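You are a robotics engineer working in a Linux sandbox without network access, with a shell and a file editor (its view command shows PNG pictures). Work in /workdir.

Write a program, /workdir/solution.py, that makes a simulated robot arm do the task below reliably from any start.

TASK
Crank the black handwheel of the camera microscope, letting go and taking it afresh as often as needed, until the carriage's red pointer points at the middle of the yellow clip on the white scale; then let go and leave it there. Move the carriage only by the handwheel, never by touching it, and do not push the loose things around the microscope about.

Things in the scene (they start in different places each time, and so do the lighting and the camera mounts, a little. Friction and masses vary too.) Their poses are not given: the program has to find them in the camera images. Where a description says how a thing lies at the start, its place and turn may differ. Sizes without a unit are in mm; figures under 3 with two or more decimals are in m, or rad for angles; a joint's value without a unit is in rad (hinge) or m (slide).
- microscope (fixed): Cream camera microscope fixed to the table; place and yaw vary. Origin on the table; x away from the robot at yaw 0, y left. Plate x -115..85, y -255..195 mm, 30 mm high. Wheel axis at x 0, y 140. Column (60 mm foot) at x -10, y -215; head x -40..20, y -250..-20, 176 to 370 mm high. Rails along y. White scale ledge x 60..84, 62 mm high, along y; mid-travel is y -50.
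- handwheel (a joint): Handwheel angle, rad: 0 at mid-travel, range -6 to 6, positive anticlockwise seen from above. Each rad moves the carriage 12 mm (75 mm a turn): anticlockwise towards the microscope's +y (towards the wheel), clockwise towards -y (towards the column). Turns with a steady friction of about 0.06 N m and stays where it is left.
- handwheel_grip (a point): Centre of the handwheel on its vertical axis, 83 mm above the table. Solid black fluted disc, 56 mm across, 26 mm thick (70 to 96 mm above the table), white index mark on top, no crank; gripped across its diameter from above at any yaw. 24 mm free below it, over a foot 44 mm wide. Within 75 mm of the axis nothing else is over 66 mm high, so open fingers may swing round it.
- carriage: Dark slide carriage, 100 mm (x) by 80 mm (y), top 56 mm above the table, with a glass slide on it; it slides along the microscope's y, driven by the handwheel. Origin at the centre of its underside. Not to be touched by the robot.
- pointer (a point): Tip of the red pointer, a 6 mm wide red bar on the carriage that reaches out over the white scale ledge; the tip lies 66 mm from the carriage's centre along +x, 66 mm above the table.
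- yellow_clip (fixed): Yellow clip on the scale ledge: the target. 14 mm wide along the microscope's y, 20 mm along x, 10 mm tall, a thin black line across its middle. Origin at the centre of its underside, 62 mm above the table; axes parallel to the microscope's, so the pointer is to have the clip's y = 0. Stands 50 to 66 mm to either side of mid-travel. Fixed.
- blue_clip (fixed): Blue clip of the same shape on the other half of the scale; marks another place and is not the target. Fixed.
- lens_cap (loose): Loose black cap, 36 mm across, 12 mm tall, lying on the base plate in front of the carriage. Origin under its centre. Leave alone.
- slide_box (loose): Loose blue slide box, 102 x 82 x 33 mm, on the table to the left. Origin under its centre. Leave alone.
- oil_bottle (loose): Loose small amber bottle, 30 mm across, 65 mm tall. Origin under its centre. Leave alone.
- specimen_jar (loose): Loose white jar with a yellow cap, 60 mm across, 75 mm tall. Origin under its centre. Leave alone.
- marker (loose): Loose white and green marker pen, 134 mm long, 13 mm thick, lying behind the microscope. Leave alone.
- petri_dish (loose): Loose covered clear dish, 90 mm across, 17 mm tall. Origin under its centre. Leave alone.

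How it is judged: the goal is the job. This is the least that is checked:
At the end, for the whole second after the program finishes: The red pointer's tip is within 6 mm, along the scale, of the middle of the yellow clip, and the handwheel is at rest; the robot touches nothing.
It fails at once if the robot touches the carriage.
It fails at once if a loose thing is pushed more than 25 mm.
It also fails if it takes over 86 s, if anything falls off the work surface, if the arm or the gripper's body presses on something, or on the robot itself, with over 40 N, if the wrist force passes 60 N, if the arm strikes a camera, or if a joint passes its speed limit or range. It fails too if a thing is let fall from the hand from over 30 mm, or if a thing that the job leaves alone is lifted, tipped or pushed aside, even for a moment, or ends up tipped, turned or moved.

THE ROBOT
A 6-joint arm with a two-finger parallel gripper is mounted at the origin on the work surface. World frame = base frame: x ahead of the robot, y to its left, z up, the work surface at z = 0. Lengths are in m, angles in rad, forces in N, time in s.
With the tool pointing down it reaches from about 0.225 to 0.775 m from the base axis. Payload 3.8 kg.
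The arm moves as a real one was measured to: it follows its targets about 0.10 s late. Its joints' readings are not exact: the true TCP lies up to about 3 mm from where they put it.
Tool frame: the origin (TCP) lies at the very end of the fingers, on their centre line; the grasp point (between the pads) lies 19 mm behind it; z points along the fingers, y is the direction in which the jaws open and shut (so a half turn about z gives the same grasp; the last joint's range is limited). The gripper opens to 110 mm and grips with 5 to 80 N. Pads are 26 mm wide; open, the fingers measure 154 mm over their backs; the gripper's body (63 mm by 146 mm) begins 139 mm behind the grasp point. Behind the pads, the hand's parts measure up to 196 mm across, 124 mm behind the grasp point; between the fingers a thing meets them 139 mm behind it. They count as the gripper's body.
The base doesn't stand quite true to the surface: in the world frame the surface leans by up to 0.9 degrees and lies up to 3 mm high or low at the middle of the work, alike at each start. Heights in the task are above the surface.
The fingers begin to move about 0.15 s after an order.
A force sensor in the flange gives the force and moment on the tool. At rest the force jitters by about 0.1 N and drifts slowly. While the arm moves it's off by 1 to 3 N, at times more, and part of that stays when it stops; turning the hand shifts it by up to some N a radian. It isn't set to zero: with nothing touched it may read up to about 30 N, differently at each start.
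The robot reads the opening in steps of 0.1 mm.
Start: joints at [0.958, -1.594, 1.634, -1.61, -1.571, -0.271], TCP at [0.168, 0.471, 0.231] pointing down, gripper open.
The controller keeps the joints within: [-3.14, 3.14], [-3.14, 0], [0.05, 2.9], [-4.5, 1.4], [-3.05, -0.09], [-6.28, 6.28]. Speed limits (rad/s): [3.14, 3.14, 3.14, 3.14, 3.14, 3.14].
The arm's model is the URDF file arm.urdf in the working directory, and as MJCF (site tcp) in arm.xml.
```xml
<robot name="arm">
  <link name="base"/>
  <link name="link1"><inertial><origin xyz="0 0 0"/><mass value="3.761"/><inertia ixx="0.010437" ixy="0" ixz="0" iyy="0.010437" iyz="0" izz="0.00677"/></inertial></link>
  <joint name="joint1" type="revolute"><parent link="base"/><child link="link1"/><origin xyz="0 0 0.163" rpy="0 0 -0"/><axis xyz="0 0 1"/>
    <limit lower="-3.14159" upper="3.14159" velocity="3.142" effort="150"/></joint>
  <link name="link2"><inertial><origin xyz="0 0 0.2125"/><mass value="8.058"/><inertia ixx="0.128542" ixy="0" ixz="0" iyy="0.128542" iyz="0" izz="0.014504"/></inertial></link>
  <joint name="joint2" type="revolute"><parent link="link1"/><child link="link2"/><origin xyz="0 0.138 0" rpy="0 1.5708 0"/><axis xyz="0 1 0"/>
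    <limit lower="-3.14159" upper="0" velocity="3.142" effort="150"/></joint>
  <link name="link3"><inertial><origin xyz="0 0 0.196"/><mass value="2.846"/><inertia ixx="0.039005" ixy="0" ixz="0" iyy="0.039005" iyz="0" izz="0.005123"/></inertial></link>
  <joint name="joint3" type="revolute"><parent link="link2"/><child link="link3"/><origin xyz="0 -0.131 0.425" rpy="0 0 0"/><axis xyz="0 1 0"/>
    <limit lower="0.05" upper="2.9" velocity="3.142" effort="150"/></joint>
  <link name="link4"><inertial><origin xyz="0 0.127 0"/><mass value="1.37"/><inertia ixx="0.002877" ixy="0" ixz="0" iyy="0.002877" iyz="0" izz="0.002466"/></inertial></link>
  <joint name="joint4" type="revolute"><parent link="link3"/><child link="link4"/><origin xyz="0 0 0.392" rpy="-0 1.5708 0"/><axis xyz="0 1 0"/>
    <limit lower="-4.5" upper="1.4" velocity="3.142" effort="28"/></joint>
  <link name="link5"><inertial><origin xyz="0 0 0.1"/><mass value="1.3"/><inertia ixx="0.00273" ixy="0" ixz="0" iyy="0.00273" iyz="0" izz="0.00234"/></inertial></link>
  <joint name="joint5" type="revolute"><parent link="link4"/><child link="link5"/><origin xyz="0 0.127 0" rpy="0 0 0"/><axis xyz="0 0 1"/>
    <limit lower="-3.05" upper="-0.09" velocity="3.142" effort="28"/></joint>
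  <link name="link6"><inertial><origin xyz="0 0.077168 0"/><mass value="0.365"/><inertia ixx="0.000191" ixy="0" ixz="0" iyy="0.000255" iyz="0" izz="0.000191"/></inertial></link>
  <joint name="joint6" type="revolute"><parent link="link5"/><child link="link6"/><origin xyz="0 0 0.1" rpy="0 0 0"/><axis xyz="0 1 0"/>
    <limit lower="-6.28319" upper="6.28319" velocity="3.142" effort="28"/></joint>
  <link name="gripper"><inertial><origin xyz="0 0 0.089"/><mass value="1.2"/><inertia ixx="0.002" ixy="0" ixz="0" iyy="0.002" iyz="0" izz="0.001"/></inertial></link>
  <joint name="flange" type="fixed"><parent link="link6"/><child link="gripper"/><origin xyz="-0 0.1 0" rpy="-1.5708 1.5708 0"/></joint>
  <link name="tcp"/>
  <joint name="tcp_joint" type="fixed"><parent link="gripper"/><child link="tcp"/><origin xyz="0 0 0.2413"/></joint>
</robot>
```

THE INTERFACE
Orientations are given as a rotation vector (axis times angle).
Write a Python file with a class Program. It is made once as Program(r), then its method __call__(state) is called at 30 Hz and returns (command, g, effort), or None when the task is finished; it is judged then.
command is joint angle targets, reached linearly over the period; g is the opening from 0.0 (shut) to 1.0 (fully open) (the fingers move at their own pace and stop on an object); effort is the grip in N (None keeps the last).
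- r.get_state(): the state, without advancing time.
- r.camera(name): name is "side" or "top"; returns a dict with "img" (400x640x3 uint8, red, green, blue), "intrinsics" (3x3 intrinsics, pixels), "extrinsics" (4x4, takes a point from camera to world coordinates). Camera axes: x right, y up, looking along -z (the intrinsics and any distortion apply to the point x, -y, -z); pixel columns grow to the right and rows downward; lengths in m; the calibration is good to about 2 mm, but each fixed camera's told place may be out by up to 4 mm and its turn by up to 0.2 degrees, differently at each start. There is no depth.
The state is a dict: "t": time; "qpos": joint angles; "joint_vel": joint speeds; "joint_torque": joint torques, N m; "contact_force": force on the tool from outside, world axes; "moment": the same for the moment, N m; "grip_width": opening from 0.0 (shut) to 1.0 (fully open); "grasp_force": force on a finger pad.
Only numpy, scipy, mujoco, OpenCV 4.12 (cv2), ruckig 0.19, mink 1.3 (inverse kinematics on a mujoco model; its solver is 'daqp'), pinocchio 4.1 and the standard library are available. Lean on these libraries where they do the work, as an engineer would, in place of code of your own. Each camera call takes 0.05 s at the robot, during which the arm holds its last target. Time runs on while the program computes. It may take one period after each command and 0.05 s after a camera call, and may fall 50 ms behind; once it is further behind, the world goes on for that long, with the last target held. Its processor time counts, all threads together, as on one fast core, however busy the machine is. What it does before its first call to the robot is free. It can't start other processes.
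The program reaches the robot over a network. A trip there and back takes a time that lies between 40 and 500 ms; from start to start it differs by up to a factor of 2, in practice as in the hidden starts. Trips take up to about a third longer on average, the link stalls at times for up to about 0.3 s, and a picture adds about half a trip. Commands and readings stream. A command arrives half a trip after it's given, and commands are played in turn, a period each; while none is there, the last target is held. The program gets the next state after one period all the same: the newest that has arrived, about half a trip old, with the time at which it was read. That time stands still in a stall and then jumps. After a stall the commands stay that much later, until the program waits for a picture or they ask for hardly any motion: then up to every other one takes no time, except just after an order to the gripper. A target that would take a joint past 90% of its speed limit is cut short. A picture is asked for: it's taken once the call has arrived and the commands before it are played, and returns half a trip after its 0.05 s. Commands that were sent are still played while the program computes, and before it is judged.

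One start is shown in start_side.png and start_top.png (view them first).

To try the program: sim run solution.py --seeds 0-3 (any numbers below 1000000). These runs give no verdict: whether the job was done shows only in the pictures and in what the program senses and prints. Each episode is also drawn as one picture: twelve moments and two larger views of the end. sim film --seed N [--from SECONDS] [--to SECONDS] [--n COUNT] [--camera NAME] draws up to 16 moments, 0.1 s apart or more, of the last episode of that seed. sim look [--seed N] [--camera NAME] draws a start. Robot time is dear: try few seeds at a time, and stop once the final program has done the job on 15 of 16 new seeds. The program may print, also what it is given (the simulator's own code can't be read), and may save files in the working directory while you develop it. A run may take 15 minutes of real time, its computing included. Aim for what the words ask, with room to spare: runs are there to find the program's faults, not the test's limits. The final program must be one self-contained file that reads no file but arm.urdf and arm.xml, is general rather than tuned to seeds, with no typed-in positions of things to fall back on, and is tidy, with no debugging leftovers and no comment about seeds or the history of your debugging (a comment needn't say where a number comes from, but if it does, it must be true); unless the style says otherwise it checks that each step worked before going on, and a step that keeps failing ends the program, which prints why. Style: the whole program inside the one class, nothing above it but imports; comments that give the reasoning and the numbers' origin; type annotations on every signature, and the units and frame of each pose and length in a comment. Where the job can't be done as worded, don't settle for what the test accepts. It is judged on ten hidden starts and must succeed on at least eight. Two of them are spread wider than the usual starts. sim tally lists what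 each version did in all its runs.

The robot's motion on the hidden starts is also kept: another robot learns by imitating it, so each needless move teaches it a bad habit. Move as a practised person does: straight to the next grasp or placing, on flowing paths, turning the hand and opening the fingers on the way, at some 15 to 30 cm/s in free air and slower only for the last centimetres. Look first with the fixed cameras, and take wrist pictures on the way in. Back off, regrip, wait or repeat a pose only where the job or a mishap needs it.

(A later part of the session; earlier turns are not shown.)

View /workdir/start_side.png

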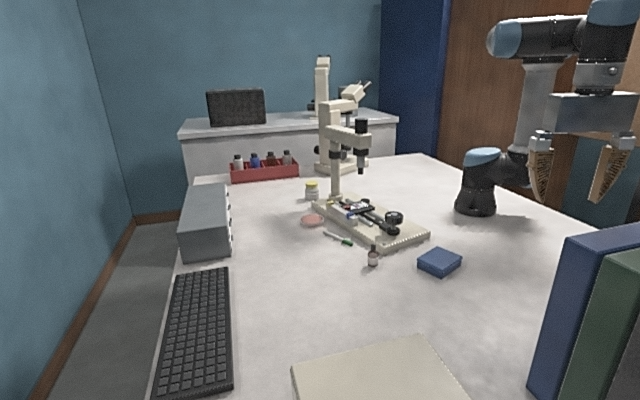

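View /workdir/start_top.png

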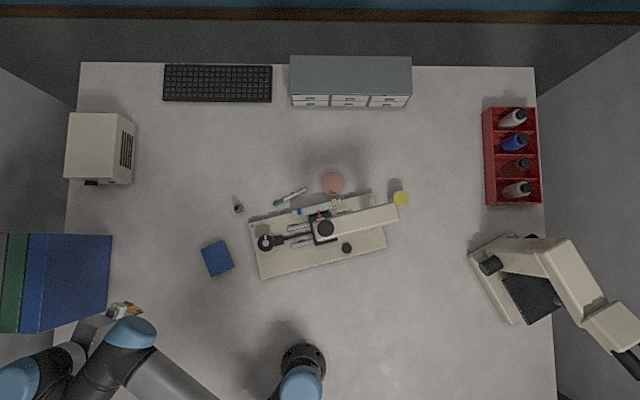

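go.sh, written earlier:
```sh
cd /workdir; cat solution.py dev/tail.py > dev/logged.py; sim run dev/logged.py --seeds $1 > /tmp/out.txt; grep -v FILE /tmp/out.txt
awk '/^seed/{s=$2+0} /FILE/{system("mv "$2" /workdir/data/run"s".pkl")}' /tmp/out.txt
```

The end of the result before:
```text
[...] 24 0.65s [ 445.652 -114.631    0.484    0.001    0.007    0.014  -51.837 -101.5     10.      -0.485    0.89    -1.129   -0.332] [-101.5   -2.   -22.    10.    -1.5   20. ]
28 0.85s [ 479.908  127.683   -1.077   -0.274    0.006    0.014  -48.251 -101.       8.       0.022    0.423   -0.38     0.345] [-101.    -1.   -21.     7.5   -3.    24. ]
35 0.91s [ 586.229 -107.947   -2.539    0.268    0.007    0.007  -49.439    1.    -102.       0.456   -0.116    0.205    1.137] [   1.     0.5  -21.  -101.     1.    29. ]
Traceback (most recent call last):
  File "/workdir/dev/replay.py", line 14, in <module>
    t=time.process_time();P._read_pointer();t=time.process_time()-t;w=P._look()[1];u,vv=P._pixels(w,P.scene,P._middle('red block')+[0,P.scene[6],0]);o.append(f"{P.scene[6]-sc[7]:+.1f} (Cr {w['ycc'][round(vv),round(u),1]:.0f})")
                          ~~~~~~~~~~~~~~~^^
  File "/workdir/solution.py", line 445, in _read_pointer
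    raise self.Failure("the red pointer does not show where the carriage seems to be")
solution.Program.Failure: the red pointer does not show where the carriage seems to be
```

```bash
cd /workdir; sed -i 's/^    o=\[\]/    o=[];P.MIN_TINT=-99/' dev/replay.py; export OMP_NUM_THREADS=1 OPENBLAS_NUM_THREADS=1; python dev/replay.py 0 1 14
```

```text
0 [493.8 -46.5] yaw -0.29 c0 -46.3 clip -100.5 top -100.5 (31px) side -100.0 Cb -26/27 end +0.0 (Cr 15) +7.0 (Cr 16) +1.5 (Cr 16) +11.5 (Cr 8) 0.07s
1 [604.1  76.8] yaw 0.27 c0 -49.0 clip -111.5 top -96.0 (2px) side -113.5 Cb -17/19 end +0.5 (Cr 16) -2.0 (Cr 15) 0.08s
14 [ 476.7 -132.2] yaw 0.21 c0 -52.9 clip 9.0 top 9.0 (30px) side 8.0 Cb -21/23 end +0.0 (Cr 15) 0.08s
```

```bash
cd /workdir; PYTHONPATH=dev python - <<'E'
from ed import *
between("    MIN_TINT =","\n    # ----",'''    # Least -Cb of the clip and Cr of the pointer (grey levels): under half of what they show.
    MIN_YELLOW, MIN_RED = 8.0, 6.0
''')
rp("yellow > -self.MIN_TINT","yellow > -self.MIN_YELLOW");rp("< self.MIN_TINT","< self.MIN_RED")
rp('''            rows, columns = np.indices''','''            scene[entry] = places.mean()
            shown = self._cover(window, scene)[..., self.face_paint == self.paint[part]].sum()
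            if shown < 8:  # pixels; a sliver beside the head would be fitted to any shadow there
                continue
            rows, columns = np.indices''')
E
sed -i 's/P.MIN_TINT/P.MIN_RED/' dev/replay.py; bash dev/go.sh 0,4,8,33,36 | grep -v drawn;export OMP_NUM_THREADS=1 OPENBLAS_NUM_THREADS=1; python dev/replay.py 0 4 8 33 36; python dev/stiff.py 0 4 8 33 36 | grep cx; python dev/log.py 6 4 8| cut -c1-120; python dev/end.py 0:1 4:1 8:1 33:1 36:1 >/dev/null
```

View /workdir/pics/z.png

```text
seed 0: ran (12.84 s, 0.71 s of it while the program computed)
  peaks (forces smoothed over 0.04 s; joint_speed as a share of its limit): {'wrist_N': 13.65, 'joint_speed': 0.51}
  printed:
    Done: the pointer is seen 0.5 mm from the clip's middle.
seed 4: ran (13.34 s, 0.63 s of it while the program computed)
  peaks (forces smoothed over 0.04 s; joint_speed as a share of its limit): {'wrist_N': 30.81, 'joint_speed': 0.51}
  printed:
    Done: the pointer is seen 0.5 mm from the clip's middle.
seed 8: ran (12.71 s, 0.85 s of it while the program computed)
  peaks (forces smoothed over 0.04 s; joint_speed as a share of its limit): {'wrist_N': 20.89, 'joint_speed': 0.51}
  printed:
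    Done: the pointer is seen 0.5 mm from the clip's middle.
seed 33: ran (13.49 s, 0.66 s of it while the program computed)
  peaks (forces smoothed over 0.04 s; joint_speed as a share of its limit): {'wrist_N': 31.1, 'joint_speed': 0.51}
  printed:
    Done: the pointer is seen 0.0 mm from the clip's middle.
seed 36: ran (13.98 s, 0.64 s of it while the program computed)
  peaks (forces smoothed over 0.04 s; joint_speed as a share of its limit): {'wrist_N': 30.63, 'joint_speed': 0.51}
  printed:
    Done: the pointer is seen 0.5 mm from the clip's middle.
5 run
0 [493.8 -46.5] yaw -0.29 c0 -46.3 clip -100.5 top -100.5 (31px) side -100.0 Cb -26/27 end +0.5 (Cr 15) 0.07s
4 [ 628.3 -100.3] yaw -0.26 c0 -47.1 clip -103.0 top -96.0 (0px) side -103.0 Cb -22/19 end +0.5 (Cr 12) 0.06s
8 [553.9 170.8] yaw 0.17 c0 -47.5 clip 7.0 top 7.0 (24px) side 7.5 Cb -18/12 end +0.5 (Cr 15) 0.08s
33 [576.5 -90.6] yaw -0.15 c0 -46.4 clip -107.0 top -107.0 (28px) side -108.0 Cb -16/20 end +0.0 (Cr 9) 0.07s
36 [588.8 -42.5] yaw -0.06 c0 -45.3 clip -113.5 top -113.5 (22px) side -114.5 Cb -19/20 end +0.5 (Cr 13) 0.07s
0 cx cy d 1/kx 1/ky [ 0.094 -3.178  2.635  0.009  0.031] [0.027 0.058]
4 cx cy d 1/kx 1/ky [ 3.523 -2.692  1.389  0.03   0.047] [0.039 0.058]
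8 cx cy d 1/kx 1/ky [ 4.94   4.759 -6.254  0.026  0.045] [0.038 0.043]
33 cx cy d 1/kx 1/ky [ 4.015 -1.833  2.144 -0.005  0.048] [0.028 0.044]
36 cx cy d 1/kx 1/ky [ 5.08   3.71   0.882 -0.02   0.087] [0.06  0.421]
seed 4 [ 664.3   34.6   73.9]
0 t0.00 o0.85 w110.0 g0.0 q6 -0.27 -0.27 Ftool [ 0.0  0.0  0.0] cmd [-496.7  436.5] act [-496.7  436.5  157.2] Mz 0.12
15 t1.82 o0.85 w95.5 g0.0 q6 -0.38 -0.28 Ftool [-0.4  0.2  0.3] cmd [-462.1  406.0] act [-494.8  434.7  157.2] Mz 0.12
30 t2.33 o0.85 w93.5 g0.0 q6 -0.68 -0.44 Ftool [-1.1  1.6 -0.4] cmd [-362.3  318.4] act [-440.0  386.9  157.2] Mz 0.11
45 t2.83 o0.85 w93.5 g0.0 q6 -0.98 -0.76 Ftool [-1.1 -1.2 -0.1] cmd [-257.2  226.0] act [-336.1  295.7  155.5] Mz 0.11
60 t3.33 o0.85 w93.5 g0.0 q6 -1.22 -1.04 Ftool [ 0.1 -1.7 -1.1] cmd [-152.4  133.9] act [-236.1  207.8  150.3] Mz 0.10
75 t3.83 o0.85 w93.5 g0.0 q6 -1.38 -1.26 Ftool [ 0.2 -0.3 -0.3] cmd [-49.9  43.8] act [-129.9  114.4  136.8] Mz 0.10
90 t4.34 o0.85 w93.5 g0.0 q6 -1.44 -1.38 Ftool [-1.9  3.2 -0.6] cmd [-0.2  0.2] act [-49.3  43.3 110.5] Mz 0.11
103 t4.78 o0.00 w93.5 g0.0 q6 -1.44 -1.44 Ftool [ 0.4 -1.8 -0.4] cmd [ 0.0  0.0] act [-1.8  1.5 39.8] Mz 0.11
109 t4.95 o0.00 w93.5 g0.0 q6 -1.44 -1.44 Ftool [-0.0  0.5  0.3] cmd [ 0.0  0.0] act [-0.3  0.1 14.1] Mz 0.12
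115 t5.17 o0.00 w93.5 g0.0 q6 -1.44 -1.44 Ftool [ 0.1 -0.3  0.2] cmd [ 0.0  0.0] act [-0.1  0.0  0.9] Mz 0.11
121 t5.38 o0.00 w76.5 g0.0 q6 -1.44 -1.44 Ftool [-0.1  0.5 -0.2] cmd [-0.0  0.0] act [-0.0  0.0 -0.0] Mz 0.11
127 t5.55 o0.00 w54.5 g14.0 q6 -1.44 -1.44 Ftool [ -2.0 -26.9  12.7] cmd [ 2.9 -1.1] act [ 2.5 -1.0  0.4] Mz 0.16
133 t5.75 o0.00 w54.4 g14.0 q6 -1.40 -1.44 Ftool [ -2.0 -25.1  12.1] cmd [ 3.3 -1.2] act [ 2.6 -1.0  0.4] Mz 0.15
139 t5.97 o0.00 w53.5 g14.0 q6 -1.29 -1.44 Ftool [-1.2 -9.3  3.3] cmd [ 3.4 -1.2] act [ 3.4 -1.3  0.3] Mz 0.14
145 t6.17 o0.00 w53.4 g14.0 q6 -1.10 -1.42 Ftool [ 0.1  0.1 -0.7] cmd [ 3.7 -1.4] act [ 3.8 -1.4  0.2] Mz 0.18
151 t6.37 o0.00 w53.4 g14.0 q6 -0.83 -1.34 Ftool [ 0.4  0.5 -0.9] cmd [ 4.8 -2.1] act [ 3.9 -1.4  0.3] Mz 0.20
157 t6.56 o0.00 w53.4 g14.0 q6 -0.51 -1.19 Ftool [-0.9  0.0 -0.8] cmd [ 5.1 -2.6] act [ 4.1 -1.5  0.2] Mz 0.19
163 t6.75 o0.00 w53.4 g14.0 q6 -0.19 -0.96 Ftool [ 2.1  5.6 -2.9] cmd [ 5.0 -2.9] act [ 4.5 -1.8  0.2] Mz 0.21
169 t6.97 o0.00 w53.4 g14.0 q6 0.13 -0.63 Ftool [ 3.1  5.7 -3.8] cmd [ 4.8 -3.3] act [ 4.9 -2.2  0.1] Mz 0.21
175 t7.17 o0.00 w53.4 g14.0 q6 0.45 -0.30 Ftool [ 4.4  4.3 -2.7] cmd [ 4.6 -3.6] act [ 5.0 -2.6  0.1] Mz 0.18
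181 t7.35 o0.00 w53.4 g14.0 q6 0.77 -0.02 Ftool [ 3.0  3.0 -2.0] cmd [ 4.3 -3.9] act [ 4.9 -3.0  0.1] Mz 0.17
187 t7.57 o0.00 w53.4 g14.0 q6 1.09 0.33 Ftool [ 3.4  2.1 -2.4] cmd [ 3.9 -4.1] act [ 4.8 -3.5  0.1] Mz 0.14
193 t7.74 o0.00 w53.4 g14.0 q6 1.41 0.61 Ftool [ 2.6  1.7 -1.6] cmd [ 3.5 -4.1] act [ 4.5 -3.8  0.1] Mz 0.12
199 t7.97 o0.00 w53.4 g14.0 q6 1.73 0.97 Ftool [ 3.7  1.5 -0.8] cmd [ 3.1 -4.1] act [ 4.2 -4.1  0.1] Mz 0.09
205 t8.18 o0.00 w53.4 g14.0 q6 2.05 1.30 Ftool [ 1.0 -0.4 -1.1] cmd [ 2.7 -3.9] act [ 3.7 -4.2  0.1] Mz 0.07
211 t8.36 o0.00 w53.4 g14.0 q6 2.37 1.59 Ftool [ 3.1 -0.8 -1.1] cmd [ 2.4 -3.6] act [ 3.3 -4.2  0.1] Mz 0.06
217 t8.54 o0.00 w53.4 g14.0 q6 2.68 1.89 Ftool [ 0.8 -1.9 -0.8] cmd [ 2.2 -3.2] act [ 2.9 -4.0  0.1] Mz 0.04
223 t8.76 o0.00 w53.4 g14.0 q6 2.93 2.23 Ftool [ 1.9 -0.7 -0.5] cmd [ 2.1 -2.8] act [ 2.5 -3.7  0.1] Mz 0.04
229 t8.97 o0.00 w53.4 g14.0 q6 3.10 2.58 Ftool [ 2.0  0.4 -0.8] cmd [ 2.2 -2.6] act [ 2.2 -3.3  0.1] Mz 0.05
235 t9.17 o0.00 w53.4 g14.0 q6 3.20 2.84 Ftool [-0.4  0.7 -2.8] cmd [ 2.2 -2.5] act [ 2.1 -2.9  0.1] Mz 0.04
241 t9.38 o0.00 w53.4 g14.0 q6 3.21 3.05 Ftool [ 0.4  0.5 -1.7] cmd [ 2.2 -2.4] act [ 2.1 -2.6  0.1] Mz 0.06
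247 t10.38 o0.85 w53.4 g14.0 q6 3.21 3.21 Ftool [ 0.6  1.1 -1.1] cmd [ 2.2 -2.4] act [ 2.1 -2.4  0.1] Mz 0.07
253 t10.59 o0.85 w53.4 g14.0 q6 3.21 3.21 Ftool [ 0.4  1.4 -1.0] cmd [ 2.2 -2.4] act [ 2.1 -2.4  0.1] Mz 0.06
259 t10.80 o0.85 w55.1 g1.5 q6 3.21 3.21 Ftool [ 1.2  1.7  0.2] cmd [ 2.2 -2.4] act [ 2.1 -2.4  0.1] Mz 0.02
265 t10.99 o0.85 w92.0 g0.0 q6 3.21 3.21 Ftool [ 1.3  1.3  0.1] cmd [ 2.2 -2.4] act [ 2.2 -2.4  0.0] Mz -0.01
271 t11.21 o0.85 w93.5 g0.0 q6 3.21 3.21 Ftool [ 1.5  1.4  0.5] cmd [ 2.2 -2.4] act [ 2.2 -2.4  0.0] Mz -0.01
277 t11.39 o0.85 w93.5 g0.0 q6 3.21 3.21 Ftool [ 0.4  1.2  1.4] cmd [ 2.2 -2.4] act [ 2.0 -2.4  2.4] Mz -0.01
283 t11.59 o0.85 w93.5 g0.0 q6 3.21 3.21 Ftool [ 0.9  1.3  1.2] cmd [ 2.2 -2.4] act [ 2.0 -2.4 17.6] Mz -0.01
289 t11.79 o0.85 w93.5 g0.0 q6 3.21 3.21 Ftool [ 1.9  1.6 -0.2] cmd [ 2.2 -2.4] act [ 2.3 -2.5 42.4] Mz -0.01
seed 8 [ 530.5  307.9   76.7]
0 t0.00 o0.85 w110.0 g0.0 q6 -0.27 -0.27 Ftool [ 0.0  0.0  0.0] cmd [-362.9  163.1] act [-362.9  163.1  154.4] Mz 0.01
15 t2.04 o0.85 w95.9 g0.0 q6 -0.37 -0.27 Ftool [-0.1  0.6  0.6] cmd [-320.9  144.2] act [-361.6  162.5  154.4] Mz 0.01
30 t2.58 o0.85 w93.5 g0.0 q6 -0.64 -0.37 Ftool [-0.2  2.1  0.0] cmd [-199.8   89.8] act [-321.0  144.3  154.7] Mz 0.01
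45 t3.06 o0.85 w93.5 g0.0 q6 -0.86 -0.60 Ftool [ 2.0  2.7 -0.3] cmd [-73.9  33.2] act [-219.1   98.8  152.3] Mz 0.02
60 t3.58 o0.85 w93.5 g0.0 q6 -0.96 -0.84 Ftool [-0.6  0.8 -0.9] cmd [-1.0  0.4] act [-88.4  40.0 134.2] Mz 0.01
75 t4.08 o0.85 w93.5 g0.0 q6 -0.96 -0.96 Ftool [-0.5  0.8 -0.3] cmd [ 0.0  0.0] act [-2.8  1.2 51.5] Mz 0.00
76 t4.10 o0.00 w93.5 g0.0 q6 -0.96 -0.96 Ftool [-0.5 -0.3  1.6] cmd [ 0.0  0.0] act [-2.1  0.9 46.4] Mz 0.01
82 t4.31 o0.00 w93.5 g0.0 q6 -0.96 -0.96 Ftool [ 0.0 -0.5 -0.5] cmd [ 0.0  0.0] act [-0.2 -0.0 14.2] Mz 0.00
88 t4.49 o0.00 w93.5 g0.0 q6 -0.96 -0.96 Ftool [ 0.3 -0.0  0.0] cmd [ 0.0  0.0] act [-0.1 -0.0  1.7] Mz 0.01
94 t4.69 o0.00 w88.7 g0.0 q6 -0.96 -0.96 Ftool [-0.0 -0.0 -0.1] cmd [ 0.0  0.0] act [-0.0 -0.0 -0.0] Mz 0.00
100 t4.90 o0.00 w53.8 g14.0 q6 -0.96 -0.96 Ftool [ -3.1 -18.7   8.6] cmd [ 2.3 -1.0] act [ 2.1 -0.9  0.3] Mz -0.11
106 t5.10 o0.00 w53.8 g14.0 q6 -1.00 -0.96 Ftool [ -2.4 -17.4   7.7] cmd [ 2.7 -1.0] act [ 2.1 -0.9  0.3] Mz -0.10
112 t5.30 o0.00 w53.5 g14.0 q6 -1.11 -0.96 Ftool [-2.2 -9.8  4.5] cmd [ 2.7 -1.0] act [ 2.5 -1.1  0.3] Mz -0.08
118 t5.50 o0.00 w53.4 g14.0 q6 -1.31 -0.98 Ftool [ 1.0  0.5 -1.8] cmd [ 2.8 -1.1] act [ 2.9 -1.2  0.2] Mz -0.07
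124 t5.65 o0.00 w53.4 g14.0 q6 -1.58 -1.02 Ftool [ 1.1 -0.9 -0.2] cmd [ 4.5 -1.2] act [ 3.2 -1.3  0.2] Mz -0.11
130 t5.90 o0.00 w53.5 g14.0 q6 -1.90 -1.20 Ftool [-0.7 -9.6  4.2] cmd [ 7.4 -0.5] act [ 3.9 -1.5  0.3] Mz -0.20
136 t6.11 o0.00 w53.7 g14.0 q6 -2.22 -1.45 Ftool [  1.6 -13.4   6.0] cmd [ 9.2  0.7] act [ 5.3 -1.5  0.3] Mz -0.28
142 t6.28 o0.00 w53.5 g14.0 q6 -2.54 -1.70 Ftool [ 1.5 -9.5  4.5] cmd [ 10.3   2.4] act [ 6.9 -1.1  0.2] Mz -0.26
148 t6.50 o0.00 w53.4 g14.0 q6 -2.85 -2.06 Ftool [ 1.6 -4.2 -0.3] cmd [ 10.8   4.4] act [ 9.0  0.2  0.1] Mz -0.22
154 t6.67 o0.00 w53.4 g14.0 q6 -3.17 -2.34 Ftool [ 0.7 -5.4  0.0] cmd [ 10.7   6.4] act [ 10.1   1.6   0.1] Mz -0.23
160 t6.91 o0.00 w53.4 g14.0 q6 -3.49 -2.71 Ftool [ 1.1 -4.3 -1.4] cmd [ 9.9  8.3] act [ 10.9   3.8   0.1] Mz -0.23
166 t7.08 o0.00 w53.4 g14.0 q6 -3.80 -2.97 Ftool [ 2.9 -4.5 -0.9] cmd [ 8.5  9.7] act [ 11.0   5.4   0.1] Mz -0.22
172 t7.29 o0.00 w53.4 g14.0 q6 -4.12 -3.31 Ftool [ 2.8 -3.7 -0.8] cmd [  6.8  10.7] act [ 10.4   7.5   0.1] Mz -0.19
178 t7.46 o0.00 w53.4 g14.0 q6 -4.44 -3.58 Ftool [ 1.6 -4.9 -4.1] cmd [  4.8  11.1] act [ 9.5  8.9  0.1] Mz -0.18
184 t7.71 o0.00 w53.4 g14.0 q6 -4.76 -3.97 Ftool [ 3.6 -6.0 -3.7] cmd [  2.8  10.8] act [  7.5  10.4   0.2] Mz -0.17
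190 t7.89 o0.00 w53.4 g14.0 q6 -5.06 -4.27 Ftool [ 3.6 -4.5 -3.6] cmd [  1.1  10.0] act [  5.8  10.9   0.2] Mz -0.13
196 t8.10 o0.00 w53.4 g14.0 q6 -5.28 -4.60 Ftool [ 5.7 -5.0 -4.9] cmd [ 0.0  9.0] act [  3.7  10.9   0.2] Mz -0.11
202 t8.31 o0.00 w53.4 g14.0 q6 -5.42 -4.92 Ftool [ 4.6 -2.7 -4.3] cmd [-0.5  8.2] act [  1.8  10.2   0.2] Mz -0.08
208 t8.50 o0.00 w53.4 g14.0 q6 -5.48 -5.17 Ftool [ 5.5 -2.3 -1.8] cmd [-0.7  7.8] act [ 0.6  9.2  0.2] Mz -0.05
214 t8.70 o0.00 w53.4 g14.0 q6 -5.49 -5.36 Ftool [ 4.4 -0.5 -1.9] cmd [-0.7  7.7] act [-0.1  8.4  0.2] Mz -0.03
220 t9.76 o0.85 w53.4 g14.0 q6 -5.49 -5.49 Ftool [ 4.9  0.1 -1.6] cmd [-0.7  7.7] act [-0.6  7.6  0.2] Mz -0.01
226 t9.94 o0.85 w53.4 g14.0 q6 -5.49 -5.49 Ftool [ 4.3  0.3 -1.9] cmd [-0.7  7.7] act [-0.6  7.6  0.2] Mz -0.02
232 t10.16 o0.85 w86.3 g0.0 q6 -5.49 -5.49 Ftool [ 5.5  1.0  0.5] cmd [-0.7  7.7] act [-0.7  7.7  0.0] Mz 0.04
238 t10.36 o0.85 w93.4 g0.0 q6 -5.49 -5.49 Ftool [ 5.2  1.0  0.3] cmd [-0.7  7.7] act [-0.7  7.7  0.0] Mz 0.03
244 t10.53 o0.85 w93.5 g0.0 q6 -5.49 -5.49 Ftool [ 5.4  1.1  1.2] cmd [-0.7  7.7] act [-0.8  7.7  1.2] Mz 0.05
250 t10.73 o0.85 w93.5 g0.0 q6 -5.49 -5.49 Ftool [ 5.5  0.8  0.8] cmd [-0.7  7.7] act [-0.9  7.7 13.9] Mz 0.04
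256 t10.94 o0.85 w93.5 g0.0 q6 -5.49 -5.49 Ftool [ 7.3  0.0  0.5] cmd [-0.7  7.7] act [-0.7  7.8 39.4] Mz 0.04
```

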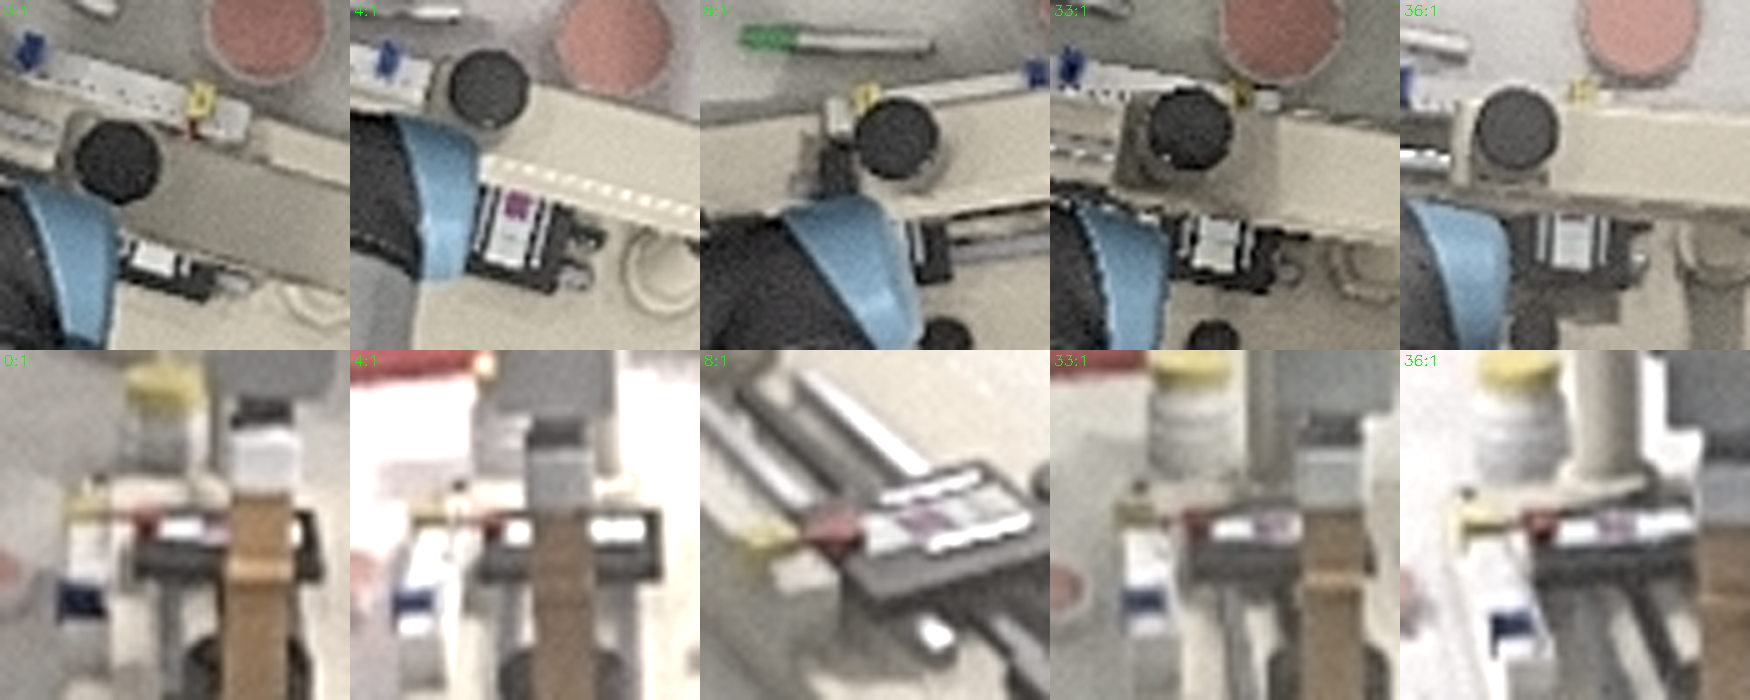

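```bash
cd /workdir; PYTHONPATH=dev python - <<'E'
from ed import *
between("    # Least -Cb","\n    # ----",'''    # Colours are tested as differences, which the light's tint leaves alone (grey levels): Cb of
    # the blue clip over the yellow, as a rule 30 or more; Cr of the pointer over its surroundings.
    MIN_CLIP_CONTRAST, MIN_RED = 15.0, 5.0
''')
rp("yellow > -self.MIN_YELLOW or blue < 0","blue - yellow < self.MIN_CLIP_CONTRAST")
rp('''        if views[1]["ycc"][round(v), round(u), 1] < self.MIN_RED:''','''        red = views[1]["ycc"][round(v), round(u), 1] - np.median(windows[1]["ycc"][..., 1])
        if red < self.MIN_RED:''')
rp('''        return self._tcp()[:2, 3] + self.COMPLIANCE * self._force()[:2]
''','''        push = self._force()[:2]  # N, world
        # One finger alone on the rim pushes with twice the grip, and the jaws then stand wider
        # than the wheel by twice the hand's offset.
        offset = max(self._excess(), 0) / 2000  # m
        return self._tcp()[:2, 3] + push * (self.COMPLIANCE + offset / (2 * self.grip))

    def _excess(self) -> float:
        """How much wider than the wheel the jaws stand; mm."""
        return self.state["grip_width"] * self.FULL_OPENING - self.WHEEL_DIAMETER
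''')
rp('''            excess = self.state["grip_width"] * self.FULL_OPENING - self.WHEEL_DIAMETER  # mm
''','''            excess = self._excess()  # mm; about -2.5 in a firm grasp
''')
rp('''self.state["grip_width"] * self.FULL_OPENING > self.WHEEL_DIAMETER + 8:''','self._excess() > 8:')
rp("# neither finger can be at the rim yet","# still 14 mm from the rim on each side: a good time to zero")
E
for s in $(seq 40 159); do p=$(sim look --seed $s --camera top | awk '{print $2}'); mv $p data/look_top_$s.png; done
cat > dev/many.py <<'E'
import sys,pickle,cv2,numpy as np
sys.path.insert(0,'/workdir')
from solution import Program
from scipy.spatial.transform import Rotation
np.set_printoptions(precision=2,suppress=True,linewidth=200)
P=Program(None);c=pickle.load(open('data/s0.pkl','rb'))['top'][0];cc=np.corrcoef;M=[];R=[]
def spy(a,b):r=cc(a,b);M.append(r[0,1]);return r
np.corrcoef=spy
for s in range(160):
    M.clear();im=cv2.imread(f'data/look_top_{s}.png')[...,::-1]
    try:sc=P._find_microscope(dict(c,name='top',ycc=cv2.cvtColor(im.astype('f4'),cv2.COLOR_RGB2YCrCb)))
    except P.Failure:sc=np.zeros(13)
    m=np.sort(M)[::-1];R.append([s,m[0],m[1],np.argmax(M),*sc[[0,1,3]]])
R=np.array(R);print(R[np.argsort(R[:,1])[:8]]);print(R.min(0),R.max(0));print(R[np.argsort(-R[:,3])[:3]])
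def clear(x,y,yaw):
    sc=np.zeros(13);sc[[0,1,3]]=x,y,yaw;P.arm.update(np.array([.2,-1.594,1.634,-1.61,-1.571,-.271]));T=P.arm.get_transform_frame_to_world('tcp','site').as_matrix()
    P._solve(P._to_world(sc,np.array([0,140,75.])),Rotation.from_matrix(T[:3,:3]));b=P.arm.data.body('link4');ax=b.xmat.reshape(3,3)[:,1]
    pts=b.xpos+np.linspace(-.03,.12,30)[:,None]*ax;top=P._to_world(sc,np.array([-10,-48,372.]));r=np.maximum(np.linalg.norm((pts-top)[:,:2],axis=1)-.021,0)
    return 1000*(np.hypot(r,pts[:,2]-top[2]).min()-.042)
C=np.array([clear(*r[4:]) for r in R]);print(np.c_[R,C][np.argsort(C)[:6]])
for yaw in(-.3,-.4,-.5):print(yaw,[[round(clear(x,y,yaw)) for y in(-200,0,200)] for x in(400,520,660)])
E
export OMP_NUM_THREADS=1 OPENBLAS_NUM_THREADS=1; python dev/many.py
```

```text
[[ 112.      0.23    0.22    0.      0.      0.      0.  ]
 [  21.      0.5     0.32    0.    460.67   96.35   -0.28]
 [ 105.      0.51    0.26    0.    460.03   61.29   -0.06]
 [  36.      0.52    0.24    0.    594.3   -31.42   -0.09]
 [ 149.      0.53    0.35    0.    547.78 -202.11    0.11]
 [  59.      0.54    0.28    0.    480.52  -27.78   -0.13]
 [  15.      0.54    0.27    0.    533.58   91.9    -0.32]
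 [  28.      0.54    0.22    0.    469.57   98.24   -0.32]]
[   0.      0.23    0.16    0.      0.   -221.37   -0.33] [159.     0.79   0.48   0.   644.18 176.19   0.31]
[[  0.     0.7    0.3    0.   494.09 -49.89  -0.3 ]
 [  1.     0.65   0.33   0.   600.7   59.63   0.26]
 [  2.     0.66   0.4    0.   525.15   6.79  -0.29]]
[[157.     0.66   0.32   0.   429.17 108.22  -0.18   2.38]
 [ 15.     0.54   0.27   0.   533.58  91.9   -0.32   2.38]
 [ 21.     0.5    0.32   0.   460.67  96.35  -0.28   2.38]
 [ 23.     0.66   0.37   0.   473.79  92.24  -0.25   2.38]
 [ 28.     0.54   0.22   0.   469.57  98.24  -0.32   2.38]
 [ 98.     0.61   0.37   0.   553.47 120.54  -0.19   2.39]]
-0.3 [[69, 6, 3], [53, 6, 2], [42, 6, 2]]
-0.4 [[52, 2, 6], [38, 2, 4], [27, 2, 2]]
-0.5 [[37, 2, 11], [24, 2, 7], [15, 2, 5]]
```

```bash
cd /workdir; p=$(sim look --seed 112 --camera side | awk '{print $2}'); python -c "
import cv2,numpy as np
a=[cv2.resize(cv2.imread(f)[130:310,210:450],None,fx=3.5,fy=3.5,interpolation=2) for f in ('data/look_top_112.png','$p','data/look_top_21.png','data/look_top_105.png')]
cv2.imwrite('pics/z.png',np.vstack([np.hstack(a[:2]),np.hstack(a[2:])]))"
```

View /workdir/pics/z.png

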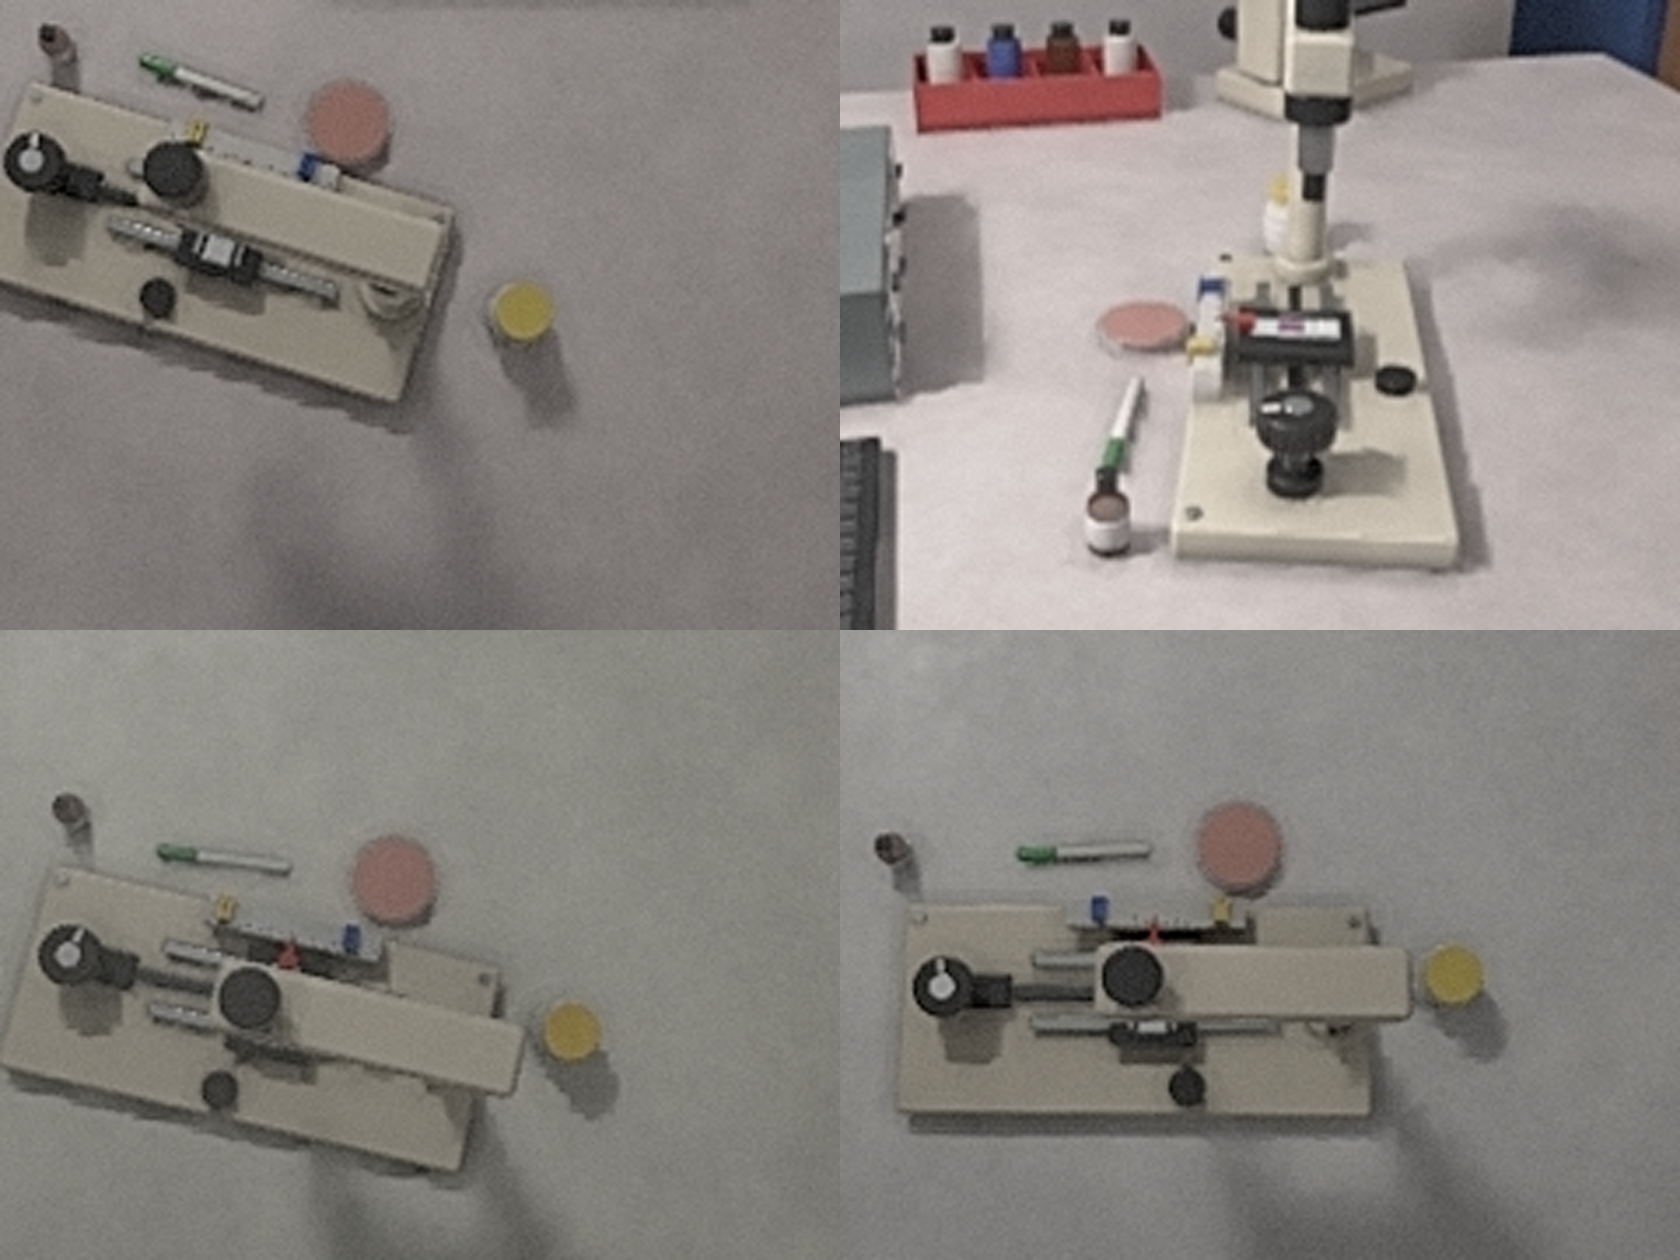

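```bash
cd /workdir; PYTHONPATH=dev python - <<'E'
from ed import *
between("        # Other things make rings","    def _find_clips",'''        # Gearbox and lead screw leave the wheel as a dark line along the scope's -y. Only its
        # first stretch is used, as the head may hide the rest.
        yaws = np.arange(-np.pi, np.pi, 0.02)
        along = np.arange(36, 84, 4)  # mm from the wheel's axis
        clip = (self.CLIP_NEAR + self.CLIP_FAR) / 2
        scenes = []
        for peak in peaks[np.argsort(-ring.flat[peaks])[:6]]:
            wx, wy = x.flat[peak], y.flat[peak]  # mm, world
            lines = sample(wx + np.outer(np.sin(yaws), along), wy - np.outer(np.cos(yaws), along),
                           self._middle("screw")[2])
            for yaw in yaws[lines.mean(1).argmin()] + np.linspace(-0.12, 0.12, 9):
                scene = np.zeros(len(self.STEP))
                scene[[self.X, self.Y, self.YAW]] = (
                    wx + self.WHEEL_Y * np.sin(yaw), wy - self.WHEEL_Y * np.cos(yaw), yaw)
                scene[[self.CARRIAGE, self.YELLOW, self.BLUE]] = (
                    self.MID_TRAVEL + np.array([0, clip, -clip]))
                scenes.append(scene)

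        # Other things make rings too, so each guess is tried against the whole microscope's look.
        whole = dict(top, corner=np.zeros(2), size=light.shape, fine=1)

        def match(scene: np.ndarray) -> float:
            """Correlation of the picture with the model's rough brightness."""
            faces = self._draw(whole, scene)
            drawn = faces > 0
            if not drawn.any():
                return 0.0
            return np.corrcoef(self.face_brightness[faces[drawn]], light[drawn])[0, 1]

        matches = np.nan_to_num([match(scene) for scene in scenes])
        if matches.max() < 0.4:  # the microscope scores over 0.5
            raise self.Failure("the microscope is not to be found in the top picture")
        return scenes[matches.argmax()]

''')
between("    # Fingertip height","    GRIP =",'''    # Fingertip height (mm, scope). It leaves 15 mm of the rim between the pads; a deeper grasp
    # could set the wrist's housing, about 300 mm above the tips, on the microscope's 370 mm head.
    GRASP_HEIGHT = 81.0
''')
between("    GRIP =","    COMPLIANCE",'''    # The wheel's friction (0.06 N m) asks only about 1 N along each pad, and a finger that meets
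    # the rim first pushes the wrist with twice the grip, so the grip is kept light.
    GRIP, FIRM_GRIP = 14.0, 18.0  # N
''')
rp("min(1.5 * self.grip, 2 * self.GRIP)","self.FIRM_GRIP")
rp("FORCE_LIMIT = 40.0  # N, well short","FORCE_LIMIT = 45.0  # N, short")
rp('''        """Gauss-Newton on brightness, over the scope's place, the shifts and the free entries."""
''','''        """Gauss-Newton on brightness, over the scope's place, the shifts and the free entries.

        More blur (pixels) draws the model in from further off. Returns the windows that were
        fitted, each with its faces' brightness as "luma".
        """
''')
rp('''            windows.append(dict(self._window(view, outline.min(0), outline.max(0), fine), blur=blur))
''','''            window = self._window(view, outline.min(0), outline.max(0), fine)
            windows.append(dict(window, blur=blur))
''')
rp('''                guess = self.face_brightness * np.median(window["ycc"][..., 0]) / 0.8
                change, _ = self._regress(basis, np.c_[seen - basis @ guess], weight[:, None], prior)
''','''                # Hidden faces keep their rough brightness, scaled so that the plate's is right.
                guess = self.face_brightness / self.PARTS["plate"][2]
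                guess *= np.median(window["ycc"][..., 0])
                left = seen - basis @ guess
                change, _ = self._regress(basis, left[:, None], weight[:, None], prior)
''')
rp('''                flow = [self._pixels(window, scene + unit, middle) for unit in np.eye(3, len(scene))]
                slopes[:, :3] = slopes[:, shift] @ (flow - self._pixels(window, scene, middle)).T''','''                moved = [self._pixels(window, scene + mm, middle) for mm in np.eye(3, len(scene))]
                slopes[:, :3] = slopes[:, shift] @ (moved - self._pixels(window, scene, middle)).T''')
rp('"""Let go and lift the fingertips 40 mm over the wheel."""','"""Let go and rise 60 mm, which leaves the fingertips 45 mm over the wheel."""')
rp("            if overrun > 0:\n","            if overrun > 0:  # the wrist would run out: let go, turn back and take hold afresh\n")
rp("            part = np.sin(np.pi / 2 * min(share / 0.9, 1))\n","            part = np.sin(np.pi / 2 * min(share / 0.9, 1))  # done turning before the wheel\n")
E
export OMP_NUM_THREADS=1 OPENBLAS_NUM_THREADS=1; sed -i 's/140,75\./140,81./' dev/many.py; python dev/many.py; awk 'length>100' solution.py
bash dev/go.sh 21,112,157 | grep -v drawn;  python dev/replay.py 21 112 157; python dev/log.py 4 21 157 | awk '$1<125 || /seed/' | cut -c1-120
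```

```text
[[  36.      0.54    0.53    4.    595.59  -31.53   -0.08]
 [  25.      0.56    0.55    5.    542.58  -70.93   -0.03]
 [ 149.      0.56    0.52    4.    551.32 -201.66    0.14]
 [ 137.      0.57    0.53    4.    584.75  -16.32    0.1 ]
 [  42.      0.59    0.56    6.    644.97   31.43    0.08]
 [  63.      0.59    0.57    5.    512.18   37.      0.01]
 [  82.      0.6     0.6     4.    480.78    8.65    0.26]
 [ 156.      0.6     0.57    5.    493.87 -217.26   -0.23]]
[   0.      0.54    0.52    3.    411.7  -221.52   -0.3 ] [159.     0.79   0.76   8.   645.23 176.34   0.33]
[[ 22.     0.66   0.63   8.   566.54  10.98   0.12]
 [132.     0.66   0.63   8.   474.78  47.65   0.26]
 [ 21.     0.62   0.61   7.   466.87  94.74  -0.23]]
[[ 15.     0.63   0.55   6.   538.1   90.51  -0.28   8.38]
 [112.     0.68   0.63   6.   607.41 136.32  -0.3    8.38]
 [ 21.     0.62   0.61   7.   466.87  94.74  -0.23   8.38]
 [ 23.     0.65   0.64   5.   473.15  92.41  -0.25   8.38]
 [ 28.     0.65   0.6    7.   473.75  96.91  -0.29   8.38]
 [157.     0.67   0.64   4.   431.48 107.82  -0.16   8.39]]
-0.3 [[71, 12, 9], [56, 12, 8], [45, 12, 8]]
-0.4 [[55, 8, 12], [41, 8, 9], [31, 8, 8]]
-0.5 [[40, 8, 16], [28, 8, 13], [20, 8, 10]]
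seed 21: ran (12.97 s, 0.95 s of it while the program computed)
  peaks (forces smoothed over 0.04 s; joint_speed as a share of its limit): {'wrist_N': 24.96, 'joint_speed': 0.51}
  printed:
    Done: the pointer is seen 0.5 mm from the clip's middle.
seed 112: ran (12.43 s, 0.87 s of it while the program computed)
  peaks (forces smoothed over 0.04 s; joint_speed as a share of its limit): {'wrist_N': 27.12, 'joint_speed': 0.61}
  printed:
    Done: the pointer is seen 1.0 mm from the clip's middle.
seed 157: ran (12.03 s, 0.73 s of it while the program computed)
  peaks (forces smoothed over 0.04 s; joint_speed as a share of its limit): {'wrist_N': 24.66, 'joint_speed': 0.51}
  printed:
    Done: the pointer is seen 0.0 mm from the clip's middle.
3 run
21 [475.3  94.8] yaw -0.24 c0 -54.0 clip 16.0 top 17.5 (31px) side 12.5 Cb -28/27 end -0.5 (Cr 25) 0.08s
112 [586.6 151.4] yaw -0.29 c0 -47.8 clip 8.5 top 9.0 (32px) side 6.0 Cb -29/27 end -1.0 (Cr 33) 0.09s
157 [423.1 109. ] yaw -0.18 c0 -49.0 clip -105.5 top -105.5 (29px) side -107.0 Cb -22/30 end +0.0 (Cr 15) 0.08s
seed 21 [ 510.7  229.8   80.5]
0 t0.00 o0.85 w110.0 g0.0 q6 -0.27 -0.27 Ftool [ 0.0  0.0  0.0] cmd [-343.1  241.2] act [-343.1  241.2  150.6] Mz 0.27
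15 t1.96 o0.85 w94.4 g0.0 q6 -0.18 -0.26 Ftool [ 0.2  0.1  0.8] cmd [-305.4  214.7] act [-339.4  238.6  150.7] Mz 0.28
30 t2.48 o0.85 w93.5 g0.0 q6 0.05 -0.10 Ftool [-0.8  0.1 -1.1] cmd [-196.8  138.4] act [-270.8  190.6  151.5] Mz 0.24
45 t2.95 o0.85 w93.5 g0.0 q6 0.17 0.10 Ftool [ 1.6  0.4  0.5] cmd [-83.2  58.5] act [-162.5  114.6  147.0] Mz 0.12
60 t3.46 o0.85 w93.5 g0.0 q6 0.16 0.17 Ftool [ 0.6  0.6 -0.7] cmd [-2.5  1.8] act [-48.8  34.7 119.4] Mz 0.03
75 t3.96 o0.85 w93.5 g0.0 q6 0.15 0.16 Ftool [ 0.7 -0.0 -0.5] cmd [-0.0  0.0] act [-0.4  0.2 25.3] Mz 0.03
79 t4.10 o0.00 w93.5 g0.0 q6 0.15 0.15 Ftool [ 0.0 -2.3  0.0] cmd [ 0.0  0.0] act [-0.2 -0.0  8.9] Mz 0.03
83 t4.23 o0.00 w93.5 g0.0 q6 0.15 0.15 Ftool [-0.2  0.4 -0.0] cmd [ 0.0  0.0] act [-0.1 -0.0  1.6] Mz 0.02
87 t4.37 o0.00 w93.5 g0.0 q6 0.15 0.15 Ftool [-0.0  0.1 -0.1] cmd [ 0.0  0.0] act [-0.1 -0.0  0.0] Mz 0.02
91 t4.51 o0.00 w73.7 g0.0 q6 0.15 0.15 Ftool [-0.1  0.2 -0.1] cmd [ 0.0  0.0] act [-0.0 -0.0 -0.0] Mz 0.02
95 t4.64 o0.00 w54.0 g14.0 q6 0.15 0.15 Ftool [  2.5 -24.3  -2.4] cmd [ 0.1 -2.0] act [ 0.2 -3.4 -0.2] Mz 0.14
99 t4.78 o0.00 w53.9 g14.0 q6 0.14 0.15 Ftool [  2.5 -21.9  -2.3] cmd [ 0.1 -3.9] act [ 0.2 -3.5 -0.2] Mz 0.14
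103 t4.88 o0.00 w53.5 g14.0 q6 0.11 0.15 Ftool [  1.2 -14.4  -0.9] cmd [ 0.1 -4.1] act [ 0.2 -3.9 -0.2] Mz 0.11
107 t5.03 o0.00 w53.3 g14.0 q6 0.04 0.15 Ftool [-0.5 -2.3  1.2] cmd [ 0.1 -4.3] act [ 0.1 -4.5 -0.2] Mz -0.00
111 t5.17 o0.00 w53.3 g14.0 q6 -0.06 0.12 Ftool [-0.9 -0.3  1.9] cmd [ 0.2 -4.6] act [ 0.1 -4.6 -0.1] Mz -0.02
115 t5.30 o0.00 w53.3 g14.0 q6 -0.20 0.07 Ftool [-0.9 -0.5  2.2] cmd [ 0.3 -5.2] act [ 0.1 -4.7 -0.1] Mz -0.01
119 t5.44 o0.00 w53.3 g14.0 q6 -0.37 -0.03 Ftool [-0.9  2.1  0.1] cmd [ 0.5 -5.7] act [ 0.2 -4.9 -0.1] Mz 0.03
123 t5.57 o0.00 w53.3 g14.0 q6 -0.58 -0.14 Ftool [-0.9  3.6  1.6] cmd [ 0.7 -5.9] act [ 0.2 -5.2 -0.1] Mz 0.04
seed 157 [ 449.1  246.0   80.2]
0 t0.00 o0.85 w110.0 g0.0 q6 -0.27 -0.27 Ftool [ 0.0  0.0  0.0] cmd [-281.5  225.0] act [-281.6  225.0  150.9] Mz -0.04
15 t1.82 o0.85 w94.9 g0.0 q6 -0.34 -0.27 Ftool [-0.1  0.9  0.5] cmd [-245.6  196.3] act [-279.8  223.6  150.9] Mz -0.04
30 t2.30 o0.85 w93.5 g0.0 q6 -0.56 -0.38 Ftool [-2.2 -0.3 -1.3] cmd [-141.9  113.4] act [-226.0  180.8  151.8] Mz -0.05
45 t2.83 o0.85 w93.5 g0.0 q6 -0.77 -0.62 Ftool [ 0.8 -0.4  0.7] cmd [-36.1  28.8] act [-112.9   90.6  144.2] Mz -0.04
60 t3.27 o0.85 w93.5 g0.0 q6 -0.84 -0.80 Ftool [-1.4  1.6 -2.3] cmd [-0.1  0.1] act [-23.0  18.9 104.3] Mz -0.04
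73 t3.74 o0.00 w93.5 g0.0 q6 -0.84 -0.84 Ftool [ 0.7 -1.1  0.0] cmd [ 0.0  0.0] act [-0.2 -0.0 13.9] Mz -0.03
77 t3.88 o0.00 w93.5 g0.0 q6 -0.84 -0.84 Ftool [ 0.3  0.3  0.3] cmd [ 0.0  0.0] act [-0.2 -0.1  3.2] Mz -0.03
81 t3.98 o0.00 w93.5 g0.0 q6 -0.84 -0.84 Ftool [ 0.2 -0.1  0.1] cmd [ 0.0  0.0] act [-0.1 -0.0  0.5] Mz -0.04
85 t4.15 o0.00 w88.7 g0.0 q6 -0.84 -0.84 Ftool [-0.0  0.1 -0.1] cmd [ 0.0  0.0] act [-0.0 -0.0 -0.0] Mz -0.03
89 t4.28 o0.00 w54.1 g14.4 q6 -0.84 -0.84 Ftool [ -2.4 -29.1  13.0] cmd [ 0.5 -0.5] act [ 2.0 -1.2  0.5] Mz -0.10
93 t4.39 o0.00 w53.9 g14.0 q6 -0.84 -0.84 Ftool [ -2.3 -21.1   9.4] cmd [ 2.6 -1.6] act [ 2.3 -1.4  0.4] Mz -0.09
97 t4.51 o0.00 w53.9 g14.0 q6 -0.82 -0.84 Ftool [ -2.0 -20.5   8.9] cmd [ 2.9 -1.7] act [ 2.3 -1.5  0.4] Mz -0.08
101 t4.67 o0.00 w53.4 g14.0 q6 -0.76 -0.84 Ftool [-1.6 -7.5  2.0] cmd [ 2.9 -1.7] act [ 2.9 -1.8  0.3] Mz -0.05
105 t4.82 o0.00 w53.4 g14.0 q6 -0.67 -0.84 Ftool [ 1.5  0.7 -2.9] cmd [ 3.0 -1.8] act [ 3.1 -1.9  0.2] Mz 0.02
109 t4.91 o0.00 w53.4 g14.0 q6 -0.54 -0.82 Ftool [ 2.2  1.4 -3.7] cmd [ 3.1 -1.9] act [ 3.1 -1.9  0.2] Mz 0.04
113 t5.07 o0.00 w53.4 g14.0 q6 -0.37 -0.74 Ftool [ 1.9  4.8 -4.7] cmd [ 2.8 -1.7] act [ 2.9 -1.7  0.2] Mz 0.06
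117 t5.22 o0.00 w53.4 g14.0 q6 -0.17 -0.63 Ftool [ 3.6  8.1 -6.5] cmd [ 1.9 -0.6] act [ 2.6 -1.5  0.1] Mz 0.09
121 t5.30 o0.00 w53.4 g14.0 q6 0.04 -0.55 Ftool [ 5.4 10.8 -6.3] cmd [ 1.3  0.4] act [ 2.4 -1.3  0.1] Mz 0.12
```

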